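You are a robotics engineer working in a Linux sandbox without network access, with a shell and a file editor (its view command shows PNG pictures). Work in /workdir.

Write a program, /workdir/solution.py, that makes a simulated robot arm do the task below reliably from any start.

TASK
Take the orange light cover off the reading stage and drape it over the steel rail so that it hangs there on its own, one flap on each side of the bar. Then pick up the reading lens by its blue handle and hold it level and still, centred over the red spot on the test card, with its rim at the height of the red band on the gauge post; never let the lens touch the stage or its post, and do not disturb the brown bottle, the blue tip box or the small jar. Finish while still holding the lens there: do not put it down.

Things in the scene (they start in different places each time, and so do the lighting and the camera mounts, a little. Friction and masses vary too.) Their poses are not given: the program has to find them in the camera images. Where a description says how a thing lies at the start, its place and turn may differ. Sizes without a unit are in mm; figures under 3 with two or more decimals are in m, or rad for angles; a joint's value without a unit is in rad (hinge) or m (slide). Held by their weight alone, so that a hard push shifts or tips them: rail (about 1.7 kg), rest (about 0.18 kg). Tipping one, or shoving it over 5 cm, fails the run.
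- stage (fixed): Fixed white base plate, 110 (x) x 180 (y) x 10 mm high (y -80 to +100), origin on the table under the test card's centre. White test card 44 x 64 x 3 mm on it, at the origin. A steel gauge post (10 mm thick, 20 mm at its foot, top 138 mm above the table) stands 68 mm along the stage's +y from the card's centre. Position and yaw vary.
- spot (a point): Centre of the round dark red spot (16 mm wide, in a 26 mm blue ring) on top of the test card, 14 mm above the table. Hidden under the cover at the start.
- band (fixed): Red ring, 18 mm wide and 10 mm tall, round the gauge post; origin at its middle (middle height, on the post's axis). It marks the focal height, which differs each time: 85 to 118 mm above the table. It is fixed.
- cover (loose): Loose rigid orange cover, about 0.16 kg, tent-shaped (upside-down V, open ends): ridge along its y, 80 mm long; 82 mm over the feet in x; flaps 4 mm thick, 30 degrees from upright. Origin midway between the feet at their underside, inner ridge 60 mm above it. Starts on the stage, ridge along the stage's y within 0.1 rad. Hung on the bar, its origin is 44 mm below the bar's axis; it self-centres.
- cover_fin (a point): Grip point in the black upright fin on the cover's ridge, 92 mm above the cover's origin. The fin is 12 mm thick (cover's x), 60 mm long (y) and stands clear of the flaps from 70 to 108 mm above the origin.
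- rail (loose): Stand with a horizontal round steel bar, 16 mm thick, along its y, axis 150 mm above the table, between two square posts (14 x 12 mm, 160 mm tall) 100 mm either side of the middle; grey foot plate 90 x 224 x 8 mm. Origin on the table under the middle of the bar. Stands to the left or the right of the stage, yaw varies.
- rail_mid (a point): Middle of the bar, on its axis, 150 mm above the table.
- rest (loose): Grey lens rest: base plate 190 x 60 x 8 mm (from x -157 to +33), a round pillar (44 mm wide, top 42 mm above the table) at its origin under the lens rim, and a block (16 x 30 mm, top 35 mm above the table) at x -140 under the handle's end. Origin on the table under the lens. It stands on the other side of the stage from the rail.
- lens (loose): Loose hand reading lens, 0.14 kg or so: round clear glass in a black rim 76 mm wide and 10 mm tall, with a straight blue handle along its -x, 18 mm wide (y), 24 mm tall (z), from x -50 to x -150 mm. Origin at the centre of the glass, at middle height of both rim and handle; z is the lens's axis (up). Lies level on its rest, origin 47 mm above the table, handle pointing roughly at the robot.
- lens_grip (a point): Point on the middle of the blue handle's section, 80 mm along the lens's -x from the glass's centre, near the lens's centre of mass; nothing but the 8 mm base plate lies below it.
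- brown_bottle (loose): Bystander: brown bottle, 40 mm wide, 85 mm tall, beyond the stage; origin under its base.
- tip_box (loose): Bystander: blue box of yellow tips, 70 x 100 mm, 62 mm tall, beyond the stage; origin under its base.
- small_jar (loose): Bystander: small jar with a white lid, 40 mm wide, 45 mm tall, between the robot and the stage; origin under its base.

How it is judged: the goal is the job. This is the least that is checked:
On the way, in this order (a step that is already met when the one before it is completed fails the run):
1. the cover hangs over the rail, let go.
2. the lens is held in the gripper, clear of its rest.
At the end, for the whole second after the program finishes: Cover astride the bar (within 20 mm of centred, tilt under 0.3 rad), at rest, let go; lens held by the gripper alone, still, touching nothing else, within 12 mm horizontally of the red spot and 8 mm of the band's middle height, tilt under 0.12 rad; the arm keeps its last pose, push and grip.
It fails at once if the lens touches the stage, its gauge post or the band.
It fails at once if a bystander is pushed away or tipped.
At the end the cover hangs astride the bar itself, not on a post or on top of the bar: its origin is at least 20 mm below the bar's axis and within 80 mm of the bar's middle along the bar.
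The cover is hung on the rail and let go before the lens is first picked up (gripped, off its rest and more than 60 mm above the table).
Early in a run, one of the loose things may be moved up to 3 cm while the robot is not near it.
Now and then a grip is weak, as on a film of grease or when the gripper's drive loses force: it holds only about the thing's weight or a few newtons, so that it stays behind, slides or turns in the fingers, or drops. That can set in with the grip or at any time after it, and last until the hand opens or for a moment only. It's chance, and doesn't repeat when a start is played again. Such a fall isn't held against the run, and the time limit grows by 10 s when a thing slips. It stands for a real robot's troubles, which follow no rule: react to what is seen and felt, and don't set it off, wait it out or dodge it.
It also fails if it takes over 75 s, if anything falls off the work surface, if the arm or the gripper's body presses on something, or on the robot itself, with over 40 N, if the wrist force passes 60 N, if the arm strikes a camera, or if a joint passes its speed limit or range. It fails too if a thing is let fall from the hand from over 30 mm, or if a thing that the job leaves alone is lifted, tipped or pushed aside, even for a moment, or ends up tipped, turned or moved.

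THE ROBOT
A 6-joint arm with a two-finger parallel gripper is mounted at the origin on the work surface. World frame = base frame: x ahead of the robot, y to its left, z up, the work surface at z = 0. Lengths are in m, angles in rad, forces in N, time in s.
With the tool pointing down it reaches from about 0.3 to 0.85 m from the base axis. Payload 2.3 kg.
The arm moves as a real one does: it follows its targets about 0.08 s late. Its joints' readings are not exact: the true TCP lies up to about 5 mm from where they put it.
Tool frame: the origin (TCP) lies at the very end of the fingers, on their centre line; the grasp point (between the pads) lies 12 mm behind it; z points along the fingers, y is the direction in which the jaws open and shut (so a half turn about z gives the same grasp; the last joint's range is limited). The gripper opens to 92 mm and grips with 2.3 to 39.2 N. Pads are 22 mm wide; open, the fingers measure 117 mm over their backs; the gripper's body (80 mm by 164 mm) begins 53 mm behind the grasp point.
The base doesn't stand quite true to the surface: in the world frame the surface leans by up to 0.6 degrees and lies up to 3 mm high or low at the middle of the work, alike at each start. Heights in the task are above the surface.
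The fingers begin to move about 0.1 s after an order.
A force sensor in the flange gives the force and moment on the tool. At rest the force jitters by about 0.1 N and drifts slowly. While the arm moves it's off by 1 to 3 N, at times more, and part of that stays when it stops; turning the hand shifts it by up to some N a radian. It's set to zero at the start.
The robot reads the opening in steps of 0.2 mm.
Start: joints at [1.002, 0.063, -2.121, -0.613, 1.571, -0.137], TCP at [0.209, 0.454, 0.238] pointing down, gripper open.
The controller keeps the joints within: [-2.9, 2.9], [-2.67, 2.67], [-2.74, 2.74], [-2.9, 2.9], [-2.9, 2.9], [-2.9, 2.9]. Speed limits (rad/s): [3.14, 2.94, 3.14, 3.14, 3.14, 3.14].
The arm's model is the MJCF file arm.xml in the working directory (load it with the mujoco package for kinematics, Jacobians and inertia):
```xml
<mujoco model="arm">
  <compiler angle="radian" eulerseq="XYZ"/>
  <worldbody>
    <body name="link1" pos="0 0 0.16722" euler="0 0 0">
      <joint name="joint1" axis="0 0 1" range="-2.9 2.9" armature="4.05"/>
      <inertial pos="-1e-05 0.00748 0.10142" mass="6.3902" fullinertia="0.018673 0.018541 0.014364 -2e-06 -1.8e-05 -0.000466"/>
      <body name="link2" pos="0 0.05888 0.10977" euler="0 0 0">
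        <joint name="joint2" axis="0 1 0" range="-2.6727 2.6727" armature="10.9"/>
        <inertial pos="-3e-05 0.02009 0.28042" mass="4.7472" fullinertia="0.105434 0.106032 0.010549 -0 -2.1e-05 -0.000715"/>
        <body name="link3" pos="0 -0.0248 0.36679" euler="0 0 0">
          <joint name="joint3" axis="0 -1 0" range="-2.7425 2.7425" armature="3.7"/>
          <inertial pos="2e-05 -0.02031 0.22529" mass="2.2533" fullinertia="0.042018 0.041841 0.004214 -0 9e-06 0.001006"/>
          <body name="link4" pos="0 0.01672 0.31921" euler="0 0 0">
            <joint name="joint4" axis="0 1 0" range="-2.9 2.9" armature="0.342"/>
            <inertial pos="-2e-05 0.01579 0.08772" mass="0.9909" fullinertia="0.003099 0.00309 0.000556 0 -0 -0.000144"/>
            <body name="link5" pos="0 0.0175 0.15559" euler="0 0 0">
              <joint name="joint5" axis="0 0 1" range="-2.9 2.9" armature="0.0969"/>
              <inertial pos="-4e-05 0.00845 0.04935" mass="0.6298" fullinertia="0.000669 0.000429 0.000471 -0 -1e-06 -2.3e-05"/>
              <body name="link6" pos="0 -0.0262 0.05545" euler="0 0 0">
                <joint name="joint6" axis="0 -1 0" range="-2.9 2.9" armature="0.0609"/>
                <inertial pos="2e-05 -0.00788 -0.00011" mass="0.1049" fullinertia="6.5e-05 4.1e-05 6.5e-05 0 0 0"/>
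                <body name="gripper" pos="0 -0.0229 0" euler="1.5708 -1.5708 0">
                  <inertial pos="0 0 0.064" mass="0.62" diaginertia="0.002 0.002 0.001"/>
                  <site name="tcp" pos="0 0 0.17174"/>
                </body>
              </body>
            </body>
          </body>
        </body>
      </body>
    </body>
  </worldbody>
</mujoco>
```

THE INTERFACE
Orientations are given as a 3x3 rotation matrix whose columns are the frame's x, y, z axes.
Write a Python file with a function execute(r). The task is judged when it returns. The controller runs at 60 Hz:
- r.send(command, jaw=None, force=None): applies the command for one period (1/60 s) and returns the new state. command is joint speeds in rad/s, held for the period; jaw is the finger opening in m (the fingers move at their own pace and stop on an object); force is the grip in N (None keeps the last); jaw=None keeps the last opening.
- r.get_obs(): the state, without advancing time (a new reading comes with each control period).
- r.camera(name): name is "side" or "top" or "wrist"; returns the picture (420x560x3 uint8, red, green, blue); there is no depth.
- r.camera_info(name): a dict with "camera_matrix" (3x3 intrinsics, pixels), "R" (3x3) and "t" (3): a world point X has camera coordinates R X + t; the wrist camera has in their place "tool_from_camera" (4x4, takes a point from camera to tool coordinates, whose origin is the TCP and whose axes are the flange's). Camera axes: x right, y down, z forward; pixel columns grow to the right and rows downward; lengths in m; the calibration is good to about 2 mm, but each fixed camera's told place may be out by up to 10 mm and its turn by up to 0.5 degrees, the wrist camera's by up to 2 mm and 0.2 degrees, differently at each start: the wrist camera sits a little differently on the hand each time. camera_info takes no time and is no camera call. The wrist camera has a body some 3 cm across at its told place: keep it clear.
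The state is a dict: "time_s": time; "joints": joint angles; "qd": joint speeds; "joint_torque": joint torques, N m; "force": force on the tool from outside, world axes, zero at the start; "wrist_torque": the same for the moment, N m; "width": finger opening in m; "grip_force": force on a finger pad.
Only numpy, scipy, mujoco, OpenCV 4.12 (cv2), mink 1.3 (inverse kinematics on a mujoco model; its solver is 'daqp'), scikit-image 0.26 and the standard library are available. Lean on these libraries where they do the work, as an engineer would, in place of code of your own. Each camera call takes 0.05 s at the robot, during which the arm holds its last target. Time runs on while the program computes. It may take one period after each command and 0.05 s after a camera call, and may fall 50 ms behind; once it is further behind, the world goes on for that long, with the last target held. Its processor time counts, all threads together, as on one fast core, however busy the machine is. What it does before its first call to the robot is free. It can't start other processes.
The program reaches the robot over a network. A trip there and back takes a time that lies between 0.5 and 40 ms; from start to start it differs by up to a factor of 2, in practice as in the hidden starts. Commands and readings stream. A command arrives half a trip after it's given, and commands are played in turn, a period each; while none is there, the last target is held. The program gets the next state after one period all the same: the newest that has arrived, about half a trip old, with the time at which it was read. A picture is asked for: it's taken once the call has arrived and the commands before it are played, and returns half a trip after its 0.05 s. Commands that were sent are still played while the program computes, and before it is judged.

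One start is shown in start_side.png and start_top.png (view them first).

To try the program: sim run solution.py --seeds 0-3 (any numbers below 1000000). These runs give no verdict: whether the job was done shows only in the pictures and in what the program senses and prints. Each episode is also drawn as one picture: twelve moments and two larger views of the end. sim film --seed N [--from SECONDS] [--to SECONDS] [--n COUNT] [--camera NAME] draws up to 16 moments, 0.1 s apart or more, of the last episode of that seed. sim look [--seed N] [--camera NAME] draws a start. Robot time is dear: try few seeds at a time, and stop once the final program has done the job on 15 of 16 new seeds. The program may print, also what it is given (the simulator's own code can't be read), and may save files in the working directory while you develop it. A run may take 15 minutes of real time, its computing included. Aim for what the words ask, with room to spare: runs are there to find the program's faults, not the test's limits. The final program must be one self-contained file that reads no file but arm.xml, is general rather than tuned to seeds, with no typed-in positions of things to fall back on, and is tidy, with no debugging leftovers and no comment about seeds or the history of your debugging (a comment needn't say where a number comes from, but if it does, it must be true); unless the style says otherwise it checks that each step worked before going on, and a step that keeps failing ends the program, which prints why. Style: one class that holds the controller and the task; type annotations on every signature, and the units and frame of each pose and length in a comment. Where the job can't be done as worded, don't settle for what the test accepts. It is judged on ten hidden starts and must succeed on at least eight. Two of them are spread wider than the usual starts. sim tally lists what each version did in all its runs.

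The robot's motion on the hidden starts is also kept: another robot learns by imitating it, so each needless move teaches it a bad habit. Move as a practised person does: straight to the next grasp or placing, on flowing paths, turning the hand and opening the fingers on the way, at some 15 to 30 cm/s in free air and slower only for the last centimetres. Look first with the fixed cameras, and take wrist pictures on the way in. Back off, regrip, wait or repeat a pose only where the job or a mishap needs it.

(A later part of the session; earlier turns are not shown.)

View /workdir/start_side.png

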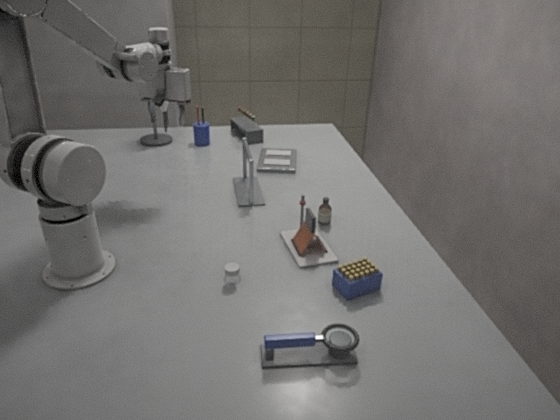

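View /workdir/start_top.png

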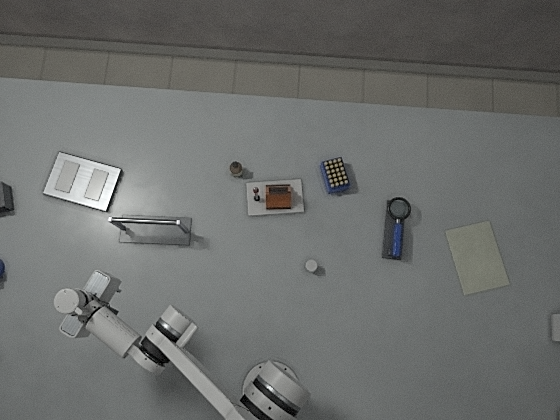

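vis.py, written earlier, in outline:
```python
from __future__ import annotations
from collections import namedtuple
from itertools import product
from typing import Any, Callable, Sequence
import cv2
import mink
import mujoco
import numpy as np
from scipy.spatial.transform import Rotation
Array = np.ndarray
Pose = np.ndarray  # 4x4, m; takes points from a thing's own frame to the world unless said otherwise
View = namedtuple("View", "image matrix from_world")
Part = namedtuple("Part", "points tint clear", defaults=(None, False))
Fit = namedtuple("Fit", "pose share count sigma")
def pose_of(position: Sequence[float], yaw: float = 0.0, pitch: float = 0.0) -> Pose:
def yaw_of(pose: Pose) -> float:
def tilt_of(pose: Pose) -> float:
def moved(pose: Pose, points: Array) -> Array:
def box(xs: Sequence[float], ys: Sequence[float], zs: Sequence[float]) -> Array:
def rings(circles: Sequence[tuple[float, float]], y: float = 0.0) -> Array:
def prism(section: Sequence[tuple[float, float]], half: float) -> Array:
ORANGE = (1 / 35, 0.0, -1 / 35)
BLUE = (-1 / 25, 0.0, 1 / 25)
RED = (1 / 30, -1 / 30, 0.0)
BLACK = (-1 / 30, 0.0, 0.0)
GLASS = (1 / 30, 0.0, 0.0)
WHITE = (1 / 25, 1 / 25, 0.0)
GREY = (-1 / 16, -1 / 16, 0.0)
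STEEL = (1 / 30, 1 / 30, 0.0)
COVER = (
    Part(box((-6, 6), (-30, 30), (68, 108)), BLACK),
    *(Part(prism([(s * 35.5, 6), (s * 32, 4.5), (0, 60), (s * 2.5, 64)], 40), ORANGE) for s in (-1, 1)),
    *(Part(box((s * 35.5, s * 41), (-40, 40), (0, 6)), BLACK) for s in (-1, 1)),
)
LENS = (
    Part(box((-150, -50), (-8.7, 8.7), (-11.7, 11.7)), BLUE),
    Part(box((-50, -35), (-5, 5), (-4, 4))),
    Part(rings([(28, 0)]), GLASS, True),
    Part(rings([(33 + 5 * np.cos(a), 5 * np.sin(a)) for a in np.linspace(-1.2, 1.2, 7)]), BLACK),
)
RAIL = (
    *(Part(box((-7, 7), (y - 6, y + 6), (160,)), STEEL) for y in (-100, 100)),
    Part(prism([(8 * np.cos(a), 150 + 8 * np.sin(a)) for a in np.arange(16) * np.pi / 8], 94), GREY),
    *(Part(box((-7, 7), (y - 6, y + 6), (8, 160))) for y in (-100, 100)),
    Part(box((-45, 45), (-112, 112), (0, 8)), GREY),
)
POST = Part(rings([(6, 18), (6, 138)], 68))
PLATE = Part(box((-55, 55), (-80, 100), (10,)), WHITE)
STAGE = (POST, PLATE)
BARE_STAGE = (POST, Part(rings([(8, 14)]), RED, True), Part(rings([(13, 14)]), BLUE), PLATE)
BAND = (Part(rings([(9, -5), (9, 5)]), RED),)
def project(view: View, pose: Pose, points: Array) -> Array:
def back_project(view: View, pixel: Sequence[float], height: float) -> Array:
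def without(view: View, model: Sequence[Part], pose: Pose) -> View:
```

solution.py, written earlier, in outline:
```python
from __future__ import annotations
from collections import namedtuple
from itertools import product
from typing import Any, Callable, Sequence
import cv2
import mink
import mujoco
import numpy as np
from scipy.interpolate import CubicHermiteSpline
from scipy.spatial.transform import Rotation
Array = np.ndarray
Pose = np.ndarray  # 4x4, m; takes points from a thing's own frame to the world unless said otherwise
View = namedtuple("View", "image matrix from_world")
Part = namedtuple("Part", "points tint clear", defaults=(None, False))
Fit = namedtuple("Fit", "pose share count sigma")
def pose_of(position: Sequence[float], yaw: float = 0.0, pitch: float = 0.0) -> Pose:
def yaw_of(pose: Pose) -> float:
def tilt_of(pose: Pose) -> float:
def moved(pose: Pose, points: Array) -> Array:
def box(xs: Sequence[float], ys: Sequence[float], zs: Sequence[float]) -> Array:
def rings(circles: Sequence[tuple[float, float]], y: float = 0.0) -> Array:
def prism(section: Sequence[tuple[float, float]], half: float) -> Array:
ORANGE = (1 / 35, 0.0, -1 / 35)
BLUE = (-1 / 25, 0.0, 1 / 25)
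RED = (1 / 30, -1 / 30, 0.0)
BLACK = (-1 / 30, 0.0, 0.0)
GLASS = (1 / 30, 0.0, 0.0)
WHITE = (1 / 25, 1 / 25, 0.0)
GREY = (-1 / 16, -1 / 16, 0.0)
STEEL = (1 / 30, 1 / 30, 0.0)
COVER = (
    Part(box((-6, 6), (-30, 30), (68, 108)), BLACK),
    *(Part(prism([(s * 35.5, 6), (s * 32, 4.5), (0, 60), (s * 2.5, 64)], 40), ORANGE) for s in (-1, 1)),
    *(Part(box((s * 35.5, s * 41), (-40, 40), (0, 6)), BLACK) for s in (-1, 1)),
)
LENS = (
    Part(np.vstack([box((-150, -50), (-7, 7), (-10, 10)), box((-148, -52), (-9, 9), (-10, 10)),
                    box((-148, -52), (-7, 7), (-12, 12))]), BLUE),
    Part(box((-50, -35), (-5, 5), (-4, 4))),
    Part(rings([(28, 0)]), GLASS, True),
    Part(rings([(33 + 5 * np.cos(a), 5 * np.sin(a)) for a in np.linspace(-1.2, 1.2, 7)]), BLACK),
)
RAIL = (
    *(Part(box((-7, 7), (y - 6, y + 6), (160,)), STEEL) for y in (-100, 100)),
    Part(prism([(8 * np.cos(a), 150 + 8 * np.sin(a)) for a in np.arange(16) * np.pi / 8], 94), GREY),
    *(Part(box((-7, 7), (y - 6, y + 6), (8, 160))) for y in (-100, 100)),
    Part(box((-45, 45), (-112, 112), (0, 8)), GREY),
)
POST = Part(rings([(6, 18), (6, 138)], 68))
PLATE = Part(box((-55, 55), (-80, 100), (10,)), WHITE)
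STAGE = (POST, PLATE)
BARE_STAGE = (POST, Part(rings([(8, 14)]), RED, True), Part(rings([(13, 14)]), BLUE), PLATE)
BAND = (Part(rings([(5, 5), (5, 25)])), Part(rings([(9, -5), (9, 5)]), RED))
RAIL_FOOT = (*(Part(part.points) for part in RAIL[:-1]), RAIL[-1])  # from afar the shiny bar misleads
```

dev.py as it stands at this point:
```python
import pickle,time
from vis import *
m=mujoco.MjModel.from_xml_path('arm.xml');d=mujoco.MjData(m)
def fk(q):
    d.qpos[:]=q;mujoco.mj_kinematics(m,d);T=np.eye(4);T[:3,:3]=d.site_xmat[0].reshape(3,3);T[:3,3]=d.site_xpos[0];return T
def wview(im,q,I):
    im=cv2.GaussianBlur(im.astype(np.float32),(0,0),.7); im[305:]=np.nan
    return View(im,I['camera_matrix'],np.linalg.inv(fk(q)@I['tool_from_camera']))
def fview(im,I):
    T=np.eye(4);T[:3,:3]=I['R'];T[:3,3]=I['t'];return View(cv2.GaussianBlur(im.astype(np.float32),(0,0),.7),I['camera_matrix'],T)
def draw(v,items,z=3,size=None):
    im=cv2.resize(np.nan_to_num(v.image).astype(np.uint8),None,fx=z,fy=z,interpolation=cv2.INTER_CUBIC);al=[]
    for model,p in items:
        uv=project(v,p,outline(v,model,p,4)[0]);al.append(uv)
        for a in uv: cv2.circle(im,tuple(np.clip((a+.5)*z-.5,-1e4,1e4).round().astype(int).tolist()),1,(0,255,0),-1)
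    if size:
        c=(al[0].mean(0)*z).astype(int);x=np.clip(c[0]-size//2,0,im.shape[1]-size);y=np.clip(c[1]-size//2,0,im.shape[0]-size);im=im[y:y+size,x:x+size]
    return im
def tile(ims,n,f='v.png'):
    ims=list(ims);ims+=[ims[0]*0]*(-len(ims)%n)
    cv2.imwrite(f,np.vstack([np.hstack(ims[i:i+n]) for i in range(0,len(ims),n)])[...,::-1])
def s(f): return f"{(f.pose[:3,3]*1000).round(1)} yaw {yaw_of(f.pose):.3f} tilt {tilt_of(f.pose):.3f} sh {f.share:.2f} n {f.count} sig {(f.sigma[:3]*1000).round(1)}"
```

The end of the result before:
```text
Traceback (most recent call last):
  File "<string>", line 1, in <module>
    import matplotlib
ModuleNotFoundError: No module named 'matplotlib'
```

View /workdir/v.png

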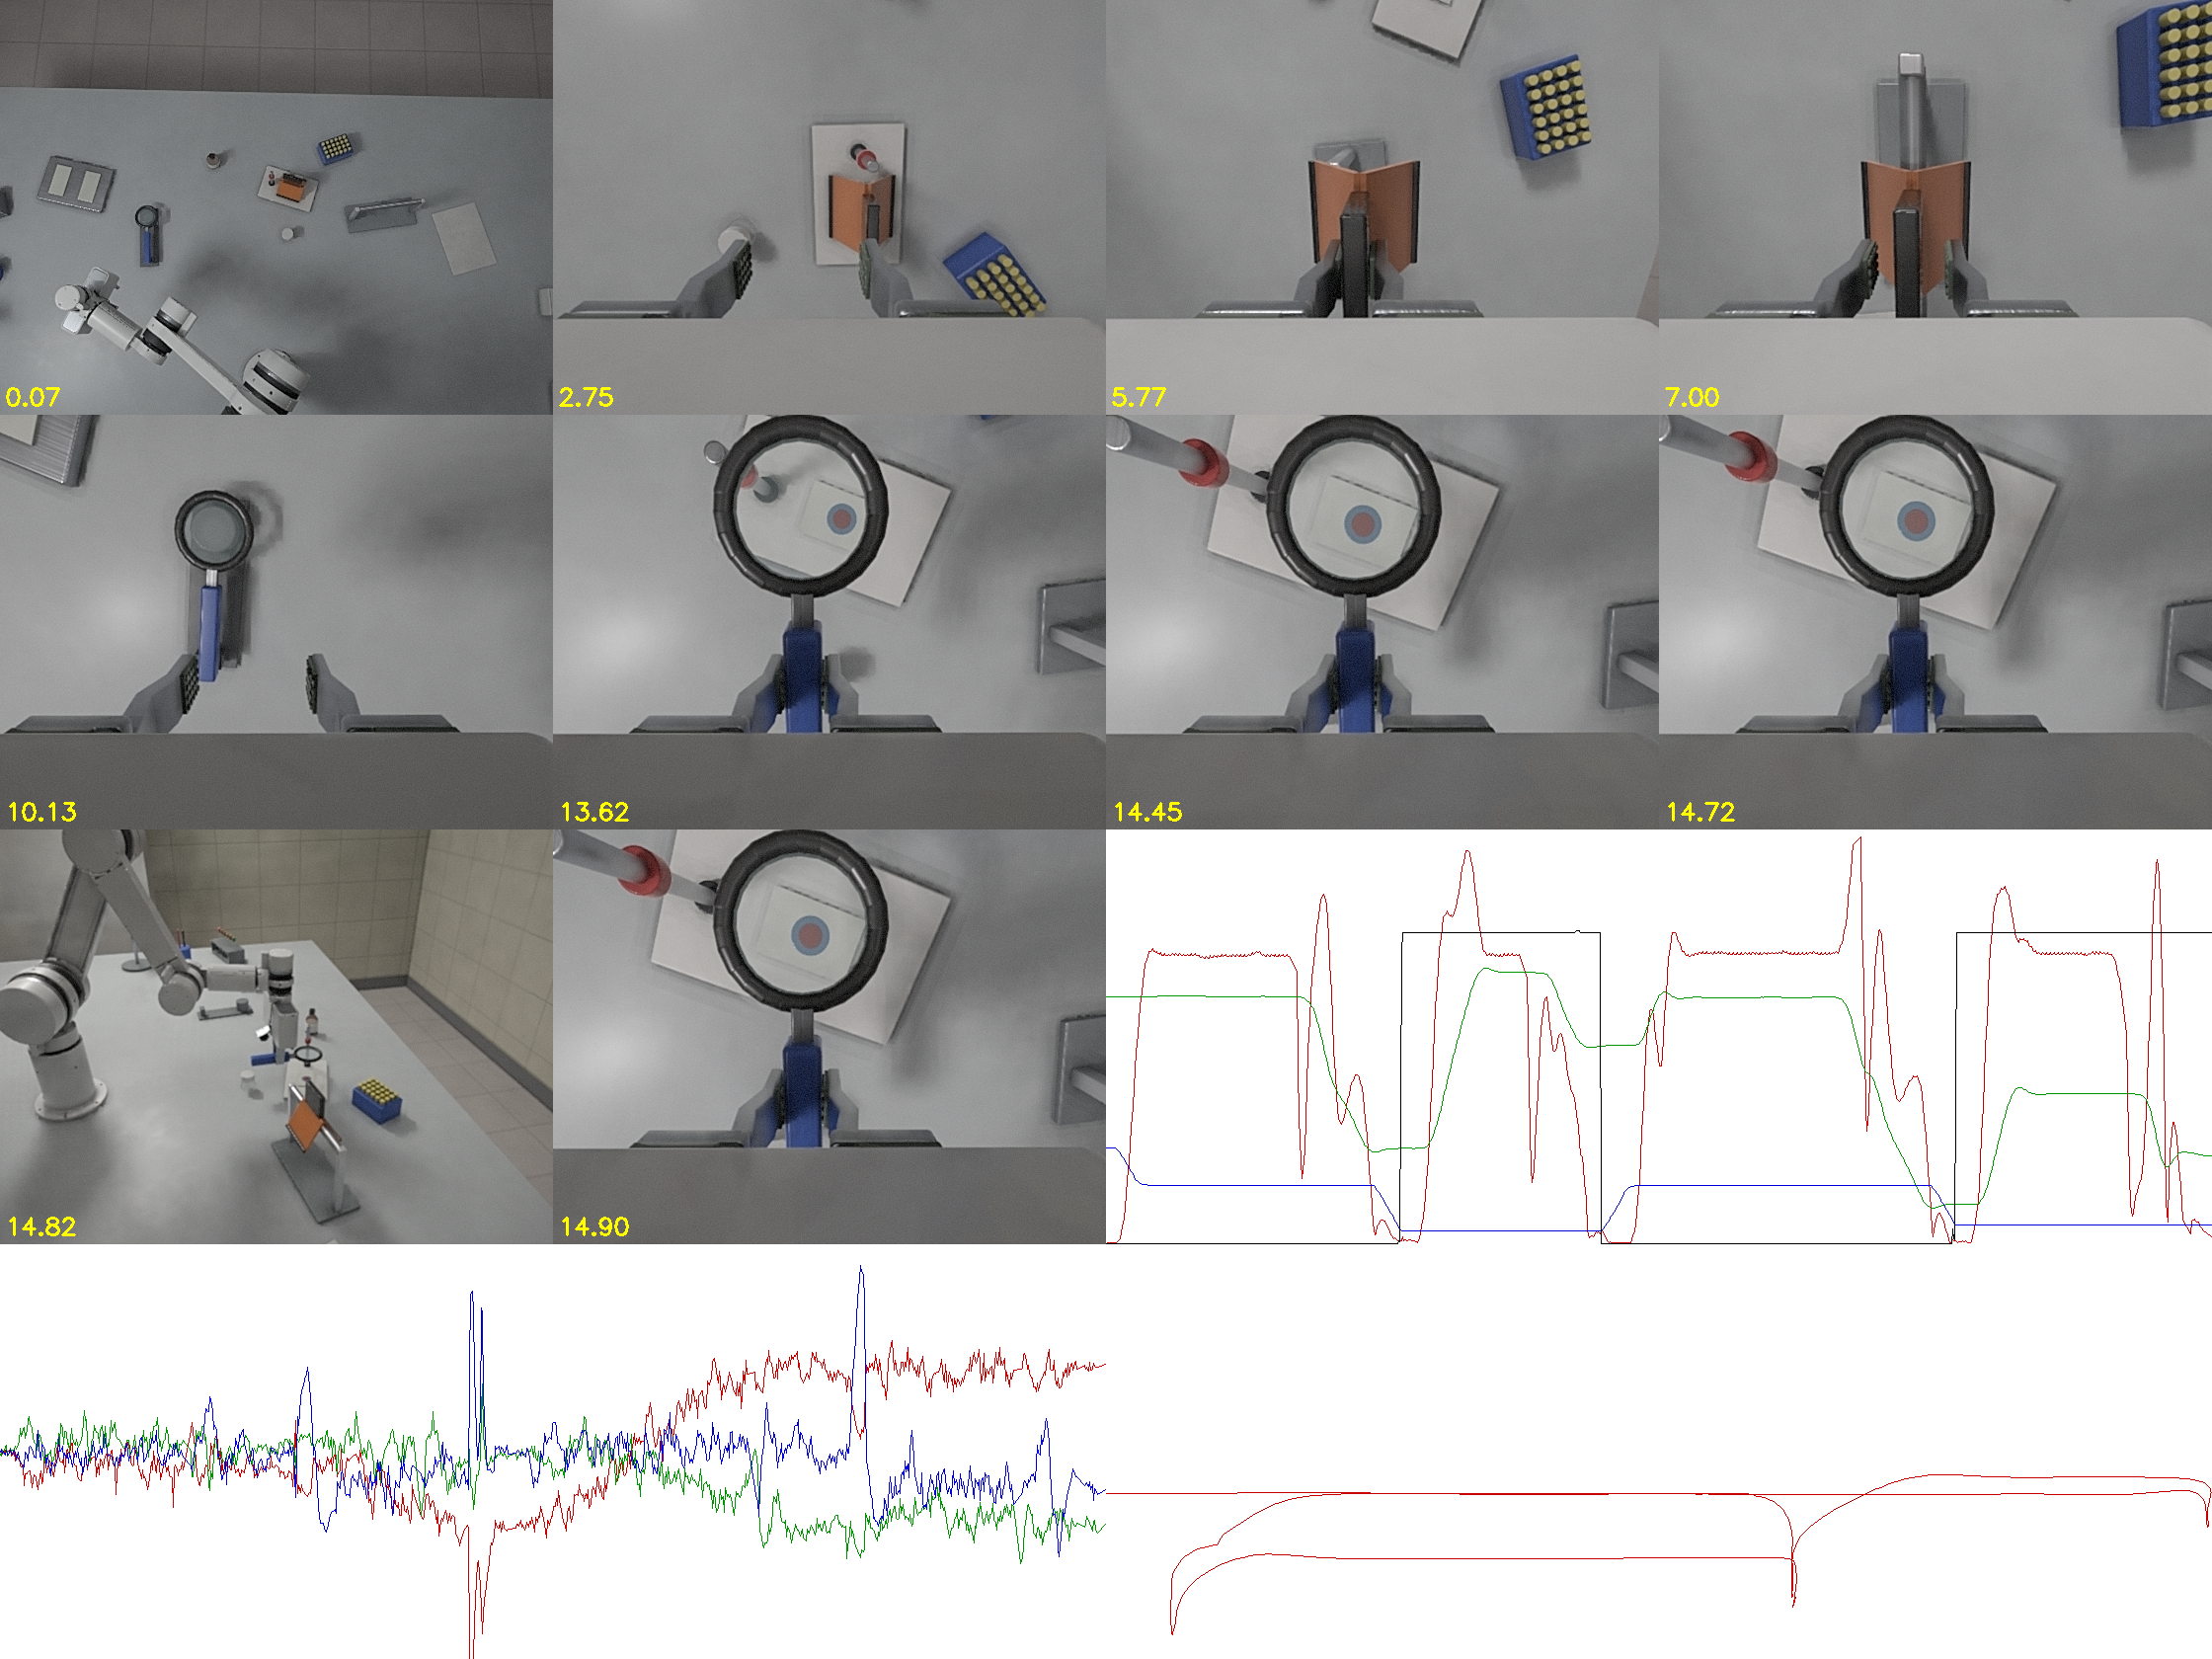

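```bash
cd /workdir; cat > t.py <<'E'
from dev import *
log,pics,I=pickle.load(open('d/ex.pkl','rb'))
for i in range(256,400,3): print(i,((fk(log[i][1])[:3,3])*1000).round(1),((fk(log[i][0]['joints'])-fk(log[i-5][1]))[:3,3]*1000).round(1))
R=pickle.load(open('d/run0.pkl','rb'))
for o,j in R['st']:
    if 10.85<o['time_s']<11.7 or 6.5<o['time_s']<7.1: print(round(o['time_s'],2),(fk(o['joints'])[:3,3]*1000).round(1),o['force'].round(1),round(o['width']*1000,1),round(o['grip_force'],1),j)
E
python t.py
```

```text
256 [600. -50. 180.] [ 0.3 -0.   0.9]
259 [600.  -50.  179.5] [ 0.3 -0.   0.9]
262 [600.  -50.  177.9] [ 0.4 -0.1  1.1]
265 [600.  -50.  174.6] [ 0.8 -0.1  2.1]
268 [600.  -50.  169.9] [ 1.7 -0.3  4.4]
271 [600.  -50.  164.1] [ 2.7 -0.5  6.6]
274 [600.  -50.  157.9] [ 3.  -0.6  7.6]
277 [600.  -50.  151.9] [ 2.5 -0.5  7. ]
280 [600.  -50.  146.8] [ 1.6 -0.3  5.5]
283 [600.  -50.  143.1] [ 0.8 -0.1  3.6]
286 [600.  -50.  140.9] [ 0.1 -0.   1.6]
289 [600.  -50.  140.1] [-0.3  0.1 -0.2]
292 [600. -50. 140.] [-0.5  0.1 -1.5]
295 [600. -50. 140.] [-0.4  0.1 -1.9]
298 [600. -50. 140.] [-0.   0.  -1.3]
301 [600. -50. 140.] [ 0.2 -0.  -0.3]
304 [600. -50. 140.] [ 0.5 -0.1  0.6]
307 [600. -50. 140.] [ 0.6 -0.1  1.1]
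310 [600. -50. 140.] [ 0.6 -0.1  1.3]
313 [600. -50. 140.] [ 0.6 -0.1  1.3]
316 [600.  -50.  140.7] [ 0.6 -0.1  1.3]
319 [600.  -50.  142.5] [ 0.6 -0.1  1.1]
322 [600. -50. 146.] [ 0.6 -0.1  0.2]
325 [600.  -50.  151.3] [ 0.1  0.  -1.7]
328 [600.  -50.  158.4] [-0.6  0.1 -4. ]
331 [600.  -50.  167.3] [-1.   0.2 -5.6]
334 [600.  -50.  177.6] [-0.9  0.2 -6.4]
337 [600.  -50.  188.9] [-0.7  0.2 -6.7]
340 [600.  -50.  200.9] [-0.5  0.1 -6.8]
343 [600.  -50.  213.1] [-0.3  0.1 -6.4]
346 [600.  -50.  224.9] [ 0.   0.  -5.8]
349 [600. -50. 236.] [ 0.3 -0.  -4.8]
352 [600.  -50.  245.8] [ 0.6 -0.1 -3.6]
355 [600.  -50.  254.2] [ 1.  -0.2 -2.2]
358 [600.  -50.  260.7] [ 1.3 -0.2 -0.7]
361 [600.  -50.  265.4] [ 1.6 -0.3  0.8]
364 [600.  -50.  268.3] [ 1.8 -0.3  2.1]
367 [600.  -50.  269.7] [ 1.9 -0.4  3.2]
370 [600. -50. 270.] [ 1.8 -0.3  3.7]
373 [600. -50. 270.] [ 1.5 -0.3  3.3]
376 [600. -50. 270.] [ 1.  -0.2  2.4]
379 [600. -50. 270.] [ 0.8 -0.2  1.7]
382 [600. -50. 270.] [ 0.7 -0.1  1. ]
385 [600. -50. 270.] [ 0.6 -0.1  0.4]
388 [600. -50. 270.] [ 0.5 -0.1  0.1]
391 [600. -50. 270.] [ 0.5 -0.1  0.1]
394 [600.  -50.1 270. ] [ 0.5 -0.1  0.1]
397 [599.9 -50.5 270. ] [ 0.5 -0.1  0.1]
6.52 [ 530.2 -364.   191. ] [-5.5 -1.2 -0.4] 11.9 30.0 0.0
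6.53 [ 530.3 -363.8  190. ] [-5.3 -1.1 -0.1] 11.9 30.0 0.0
6.55 [ 530.2 -363.6  189.3] [-6.5 -0.3  1.8] 11.9 30.0 0.0
6.57 [ 530.3 -363.7  189.1] [-7.6  2.   6.9] 11.9 30.0 0.0
6.58 [ 530.4 -363.8  189.2] [-8.8  3.3  6.7] 11.9 30.0 0.0
6.6 [ 530.4 -363.9  189.2] [-7.7  0.8  2.7] 11.9 30.0 0.0
6.62 [ 530.4 -363.9  189.3] [-6.8 -0.2  0.6] 11.9 30.0 0.056
6.63 [ 530.4 -363.9  189.4] [-6.6 -0.6 -0.1] 11.9 30.0 0.056
6.65 [ 530.5 -363.9  189.5] [-6.  -0.8 -0.9] 11.9 30.0 0.056
6.67 [ 530.5 -363.9  189.7] [-5.4 -0.6 -0.9] 11.9 30.0 0.056
6.68 [ 530.5 -364.   189.9] [-4.7 -0.4 -0.9] 11.9 30.0 0.056
6.7 [ 530.6 -364.   190. ] [-4.4 -0.2 -0.9] 11.9 30.0 0.056
6.72 [ 530.7 -364.   190.2] [-4.5 -0.5 -1.1] 11.9 30.0 0.056
6.73 [ 530.7 -364.   190.3] [-4.2 -0.4 -1. ] 11.9 30.0 0.056
6.75 [ 530.8 -364.1  190.5] [-3.4 -0.1  0.2] 12.4 0.0 0.056
6.77 [ 531.  -364.   190.6] [-3.5 -0.3  0.1] 13.3 0.0 0.056
6.78 [ 531.1 -364.1  190.8] [-3.7 -0.2  0.2] 14.6 0.0 0.056
6.8 [ 531.1 -364.1  190.9] [-3.7 -0.2  0.2] 16.4 0.0 0.056
6.82 [ 531.1 -364.1  190.9] [-3.4 -0.2 -0.1] 18.1 0.0 0.056
6.83 [ 531.1 -364.1  191. ] [-3.9 -0.1  0.2] 19.9 0.0 0.056
6.85 [ 531.1 -364.1  191. ] [-3.4 -0.3  0.1] 21.9 0.0 0.056
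6.87 [ 531.1 -364.1  191. ] [-3.7 -0.1 -0.1] 23.9 0.0 0.056
6.88 [ 531.1 -364.2  191. ] [-3.7 -0.1 -0.1] 26.1 0.0 0.056
6.9 [ 531.1 -364.1  191. ] [-3.9 -0.4  0.3] 28.1 0.0 0.056
6.92 [ 531.1 -364.1  191. ] [-3.8 -0.3 -0.1] 30.3 0.0 0.056
7.02 [ 531.1 -364.2  191. ] [-3.7 -0.1 -0.1] 43.3 0.0 0.056
7.03 [ 531.1 -364.1  191. ] [-3.5 -0.4 -0.1] 45.5 0.0 0.056
7.05 [ 531.1 -364.1  191. ] [-3.6 -0.3  0.1] 47.7 0.0 0.056
7.07 [ 531.1 -364.1  191. ] [-3.6 -0.2  0. ] 49.9 0.0 0.056
7.08 [ 531.1 -364.1  191. ] [-3.3 -0.2 -0.3] 51.7 0.0 0.056
10.87 [412.8 405.7  56.7] [ 3.5 -4.   0.1] 55.9 0.0 0.056
10.88 [412.7 405.6  54. ] [ 4.2 -3.6  0.7] 55.9 0.0 0.056
10.9 [412.5 405.5  51.4] [ 4.8 -3.7 -0.1] 55.9 0.0 0.056
10.92 [412.4 405.3  48.8] [ 4.7 -3.8 -0.2] 55.9 0.0 0.056
10.93 [412.1 405.2  46.3] [ 4.3 -4.1 -0.7] 55.9 0.0 0.0
10.95 [411.9 405.   43.9] [ 4.8 -3.8 -0.4] 55.9 0.0 0.0
10.97 [411.6 404.8  41.7] [ 4.3 -3.2 -0.5] 55.9 0.0 0.0
10.98 [411.4 404.6  39.7] [ 4.3 -3.7 -0.5] 55.9 0.0 0.0
11.0 [411.1 404.4  38. ] [ 4.3 -3.5 -1.1] 55.9 0.0 0.0
11.02 [410.9 404.2  36.6] [ 4.2 -3.8 -0.5] 55.9 0.0 0.0
11.03 [410.8 404.1  35.5] [ 4.  -3.9 -0.5] 55.9 0.0 0.0
11.05 [410.7 404.   34.7] [ 4.4 -3.4 -0.6] 55.9 0.0 0.0
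11.07 [410.6 404.   34.2] [ 4.1 -3.4 -0.8] 55.5 0.0 0.0
11.08 [410.6 404.   33.9] [ 3.9 -3.8 -0.9] 54.6 0.0 0.0
11.1 [410.7 404.1  34. ] [ 3.9 -4.  -0.5] 53.3 0.0 0.0
11.12 [410.8 404.2  34.2] [ 3.5 -3.9 -0.3] 51.5 0.0 0.0
11.13 [411.  404.3  34.5] [ 3.9 -4.  -0.1] 49.7 0.0 0.0
11.15 [411.1 404.4  34.9] [ 3.6 -3.5 -0.6] 48.0 0.0 0.0
11.17 [411.3 404.5  35.3] [ 3.3 -3.4 -0.2] 46.0 0.0 0.0
11.18 [411.5 404.7  35.8] [ 3.8 -3.3 -0.5] 44.0 0.0 0.0
11.2 [411.6 404.8  36.2] [ 3.7 -3.2 -0.3] 41.8 0.0 0.0
11.22 [411.8 404.9  36.6] [ 3.4 -3.1 -0.8] 39.8 0.0 0.0
11.23 [411.9 405.   36.9] [ 3.9 -3.1 -0.1] 37.6 0.0 0.0
11.25 [412.  405.   37.1] [ 3.9 -3.5 -0. ] 35.4 0.0 0.0
11.27 [412.1 405.1  37.3] [ 3.7 -3.4  0.1] 33.1 0.0 0.0
11.28 [412.1 405.1  37.5] [ 3.7 -3.7 -0.2] 31.2 0.0 0.0
11.3 [412.2 405.1  37.5] [ 3.7 -3.6  0. ] 29.0 0.0 0.0
11.32 [412.2 405.1  37.5] [ 3.5 -3.7 -0.4] 26.7 0.0 0.0
11.33 [412.1 405.1  37.5] [ 3.5 -3.6 -0.4] 24.5 0.0 0.0
11.35 [412.2 405.1  37.5] [ 2.9 -5.2  0.3] 22.3 1.4 0.0
11.37 [412.2 405.   37.5] [ 3.3 -4.5 -0.1] 20.1 0.4 0.0
11.38 [412.2 405.   37.5] [ 3.6 -4.4 -0.1] 18.1 0.3 0.0
11.4 [412.2 405.   37.5] [ 3.5 -3.4  1.2] 17.9 30.0 0.0
11.42 [412.3 405.   37.5] [ 2.3 -4.1  2.5] 17.9 30.0 0.0
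11.43 [412.3 405.   37.5] [ 2.1 -3.9  3.7] 17.9 30.0 0.0
11.45 [412.3 405.1  37.5] [ 1.6 -4.3  4.7] 17.9 30.0 0.0
11.47 [412.3 405.1  37.5] [ 1.3 -4.6  5.5] 17.9 30.0 0.0
11.48 [412.3 405.1  37.5] [ 1.2 -4.7  6.4] 17.9 30.0 0.0
11.5 [412.4 405.1  37.5] [ 0.9 -4.8  7.3] 17.9 30.0 0.0
11.52 [412.4 405.1  37.5] [ 0.8 -5.   8.3] 17.9 30.0 0.0
11.53 [412.4 405.1  37.5] [ 0.6 -5.2  9. ] 17.9 30.0 0.0
11.55 [412.4 405.2  37.5] [ 1.  -4.8  8.7] 17.9 30.0 0.0
11.57 [412.4 405.2  37.5] [ 0.9 -4.9  8.5] 17.9 30.0 0.0
11.58 [412.4 405.1  37.5] [ 1.4 -4.7  7.2] 17.9 30.0 0.0
11.6 [412.4 405.1  37.5] [ 3.3 -3.   2.6] 17.9 30.0 0.0
11.62 [412.3 405.1  37.5] [ 4.2 -3.1 -0.4] 17.9 30.0 0.0
11.63 [412.2 404.9  37.5] [ 3.8 -3.5 -1. ] 17.9 30.0 0.0
11.65 [411.9 404.7  37.6] [ 4.3 -3.1 -1.3] 17.9 30.0 0.0
11.67 [411.6 404.4  37.8] [ 4.1 -3.7 -2.1] 17.9 30.0 0.0
11.68 [411.3 404.1  38.3] [ 4.2 -3.7 -2.4] 17.9 30.0 0.0
```

```bash
cd /workdir; sed -i 's/^from vis import \*/from solution import */' dev.py; cat >> dev.py <<'E'
class Fake:
    def __init__(s,p): s.p=p;s.k=1
    def get_obs(s): return s.p[s.k]
    def camera(s,n): s.k=3;return s.p[2]
    def camera_info(s,n): return s.p[4]
def replay(run,i):
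    p=pickle.load(open(f'd/run{run}.pkl','rb'))['pics'][i];r=Reader(Fake(p));return r,r.picture(p[0])
E
cat > t.py <<'E'
from dev import *
r,v=replay(0,7);r.held=np.linalg.inv(LENS_GRASP);f=r.see_held(v,LENS);print(s(f))
a=draw(v,[(LENS,r.hand_seen@f.pose)],3)[:960,400:1200]
f=refine(v,LENS,r.hand_seen@r.held,(.004,.004,.006,0,0,.02));print(s(f._replace(pose=np.linalg.inv(r.hand_seen)@f.pose)))
b=draw(v,[(LENS,f.pose)],3)[:960,400:1200]
r,v=replay(0,2);r.held=np.linalg.inv(COVER_GRASP);f=r.see_held(v,COVER);print(s(f))
c=draw(v,[(COVER,r.hand_seen@f.pose)],3)[:960,400:1200]
tile([a,b,c],3)
E
python t.py
```

View /workdir/v.png

```text
[78.2 -1.5  9.5] yaw 0.001 tilt 0.020 sh 0.90 n 224 sig [0.5 0.2 0.4]
[78.4 -1.5  9.5] yaw 0.001 tilt 0.000 sh 0.88 n 222 sig [0.2 0.1 0.4]
[  0.   -1.2 -81.7] yaw -1.569 tilt 0.018 sh 0.86 n 126 sig [0.3 0.8 1.6]
```

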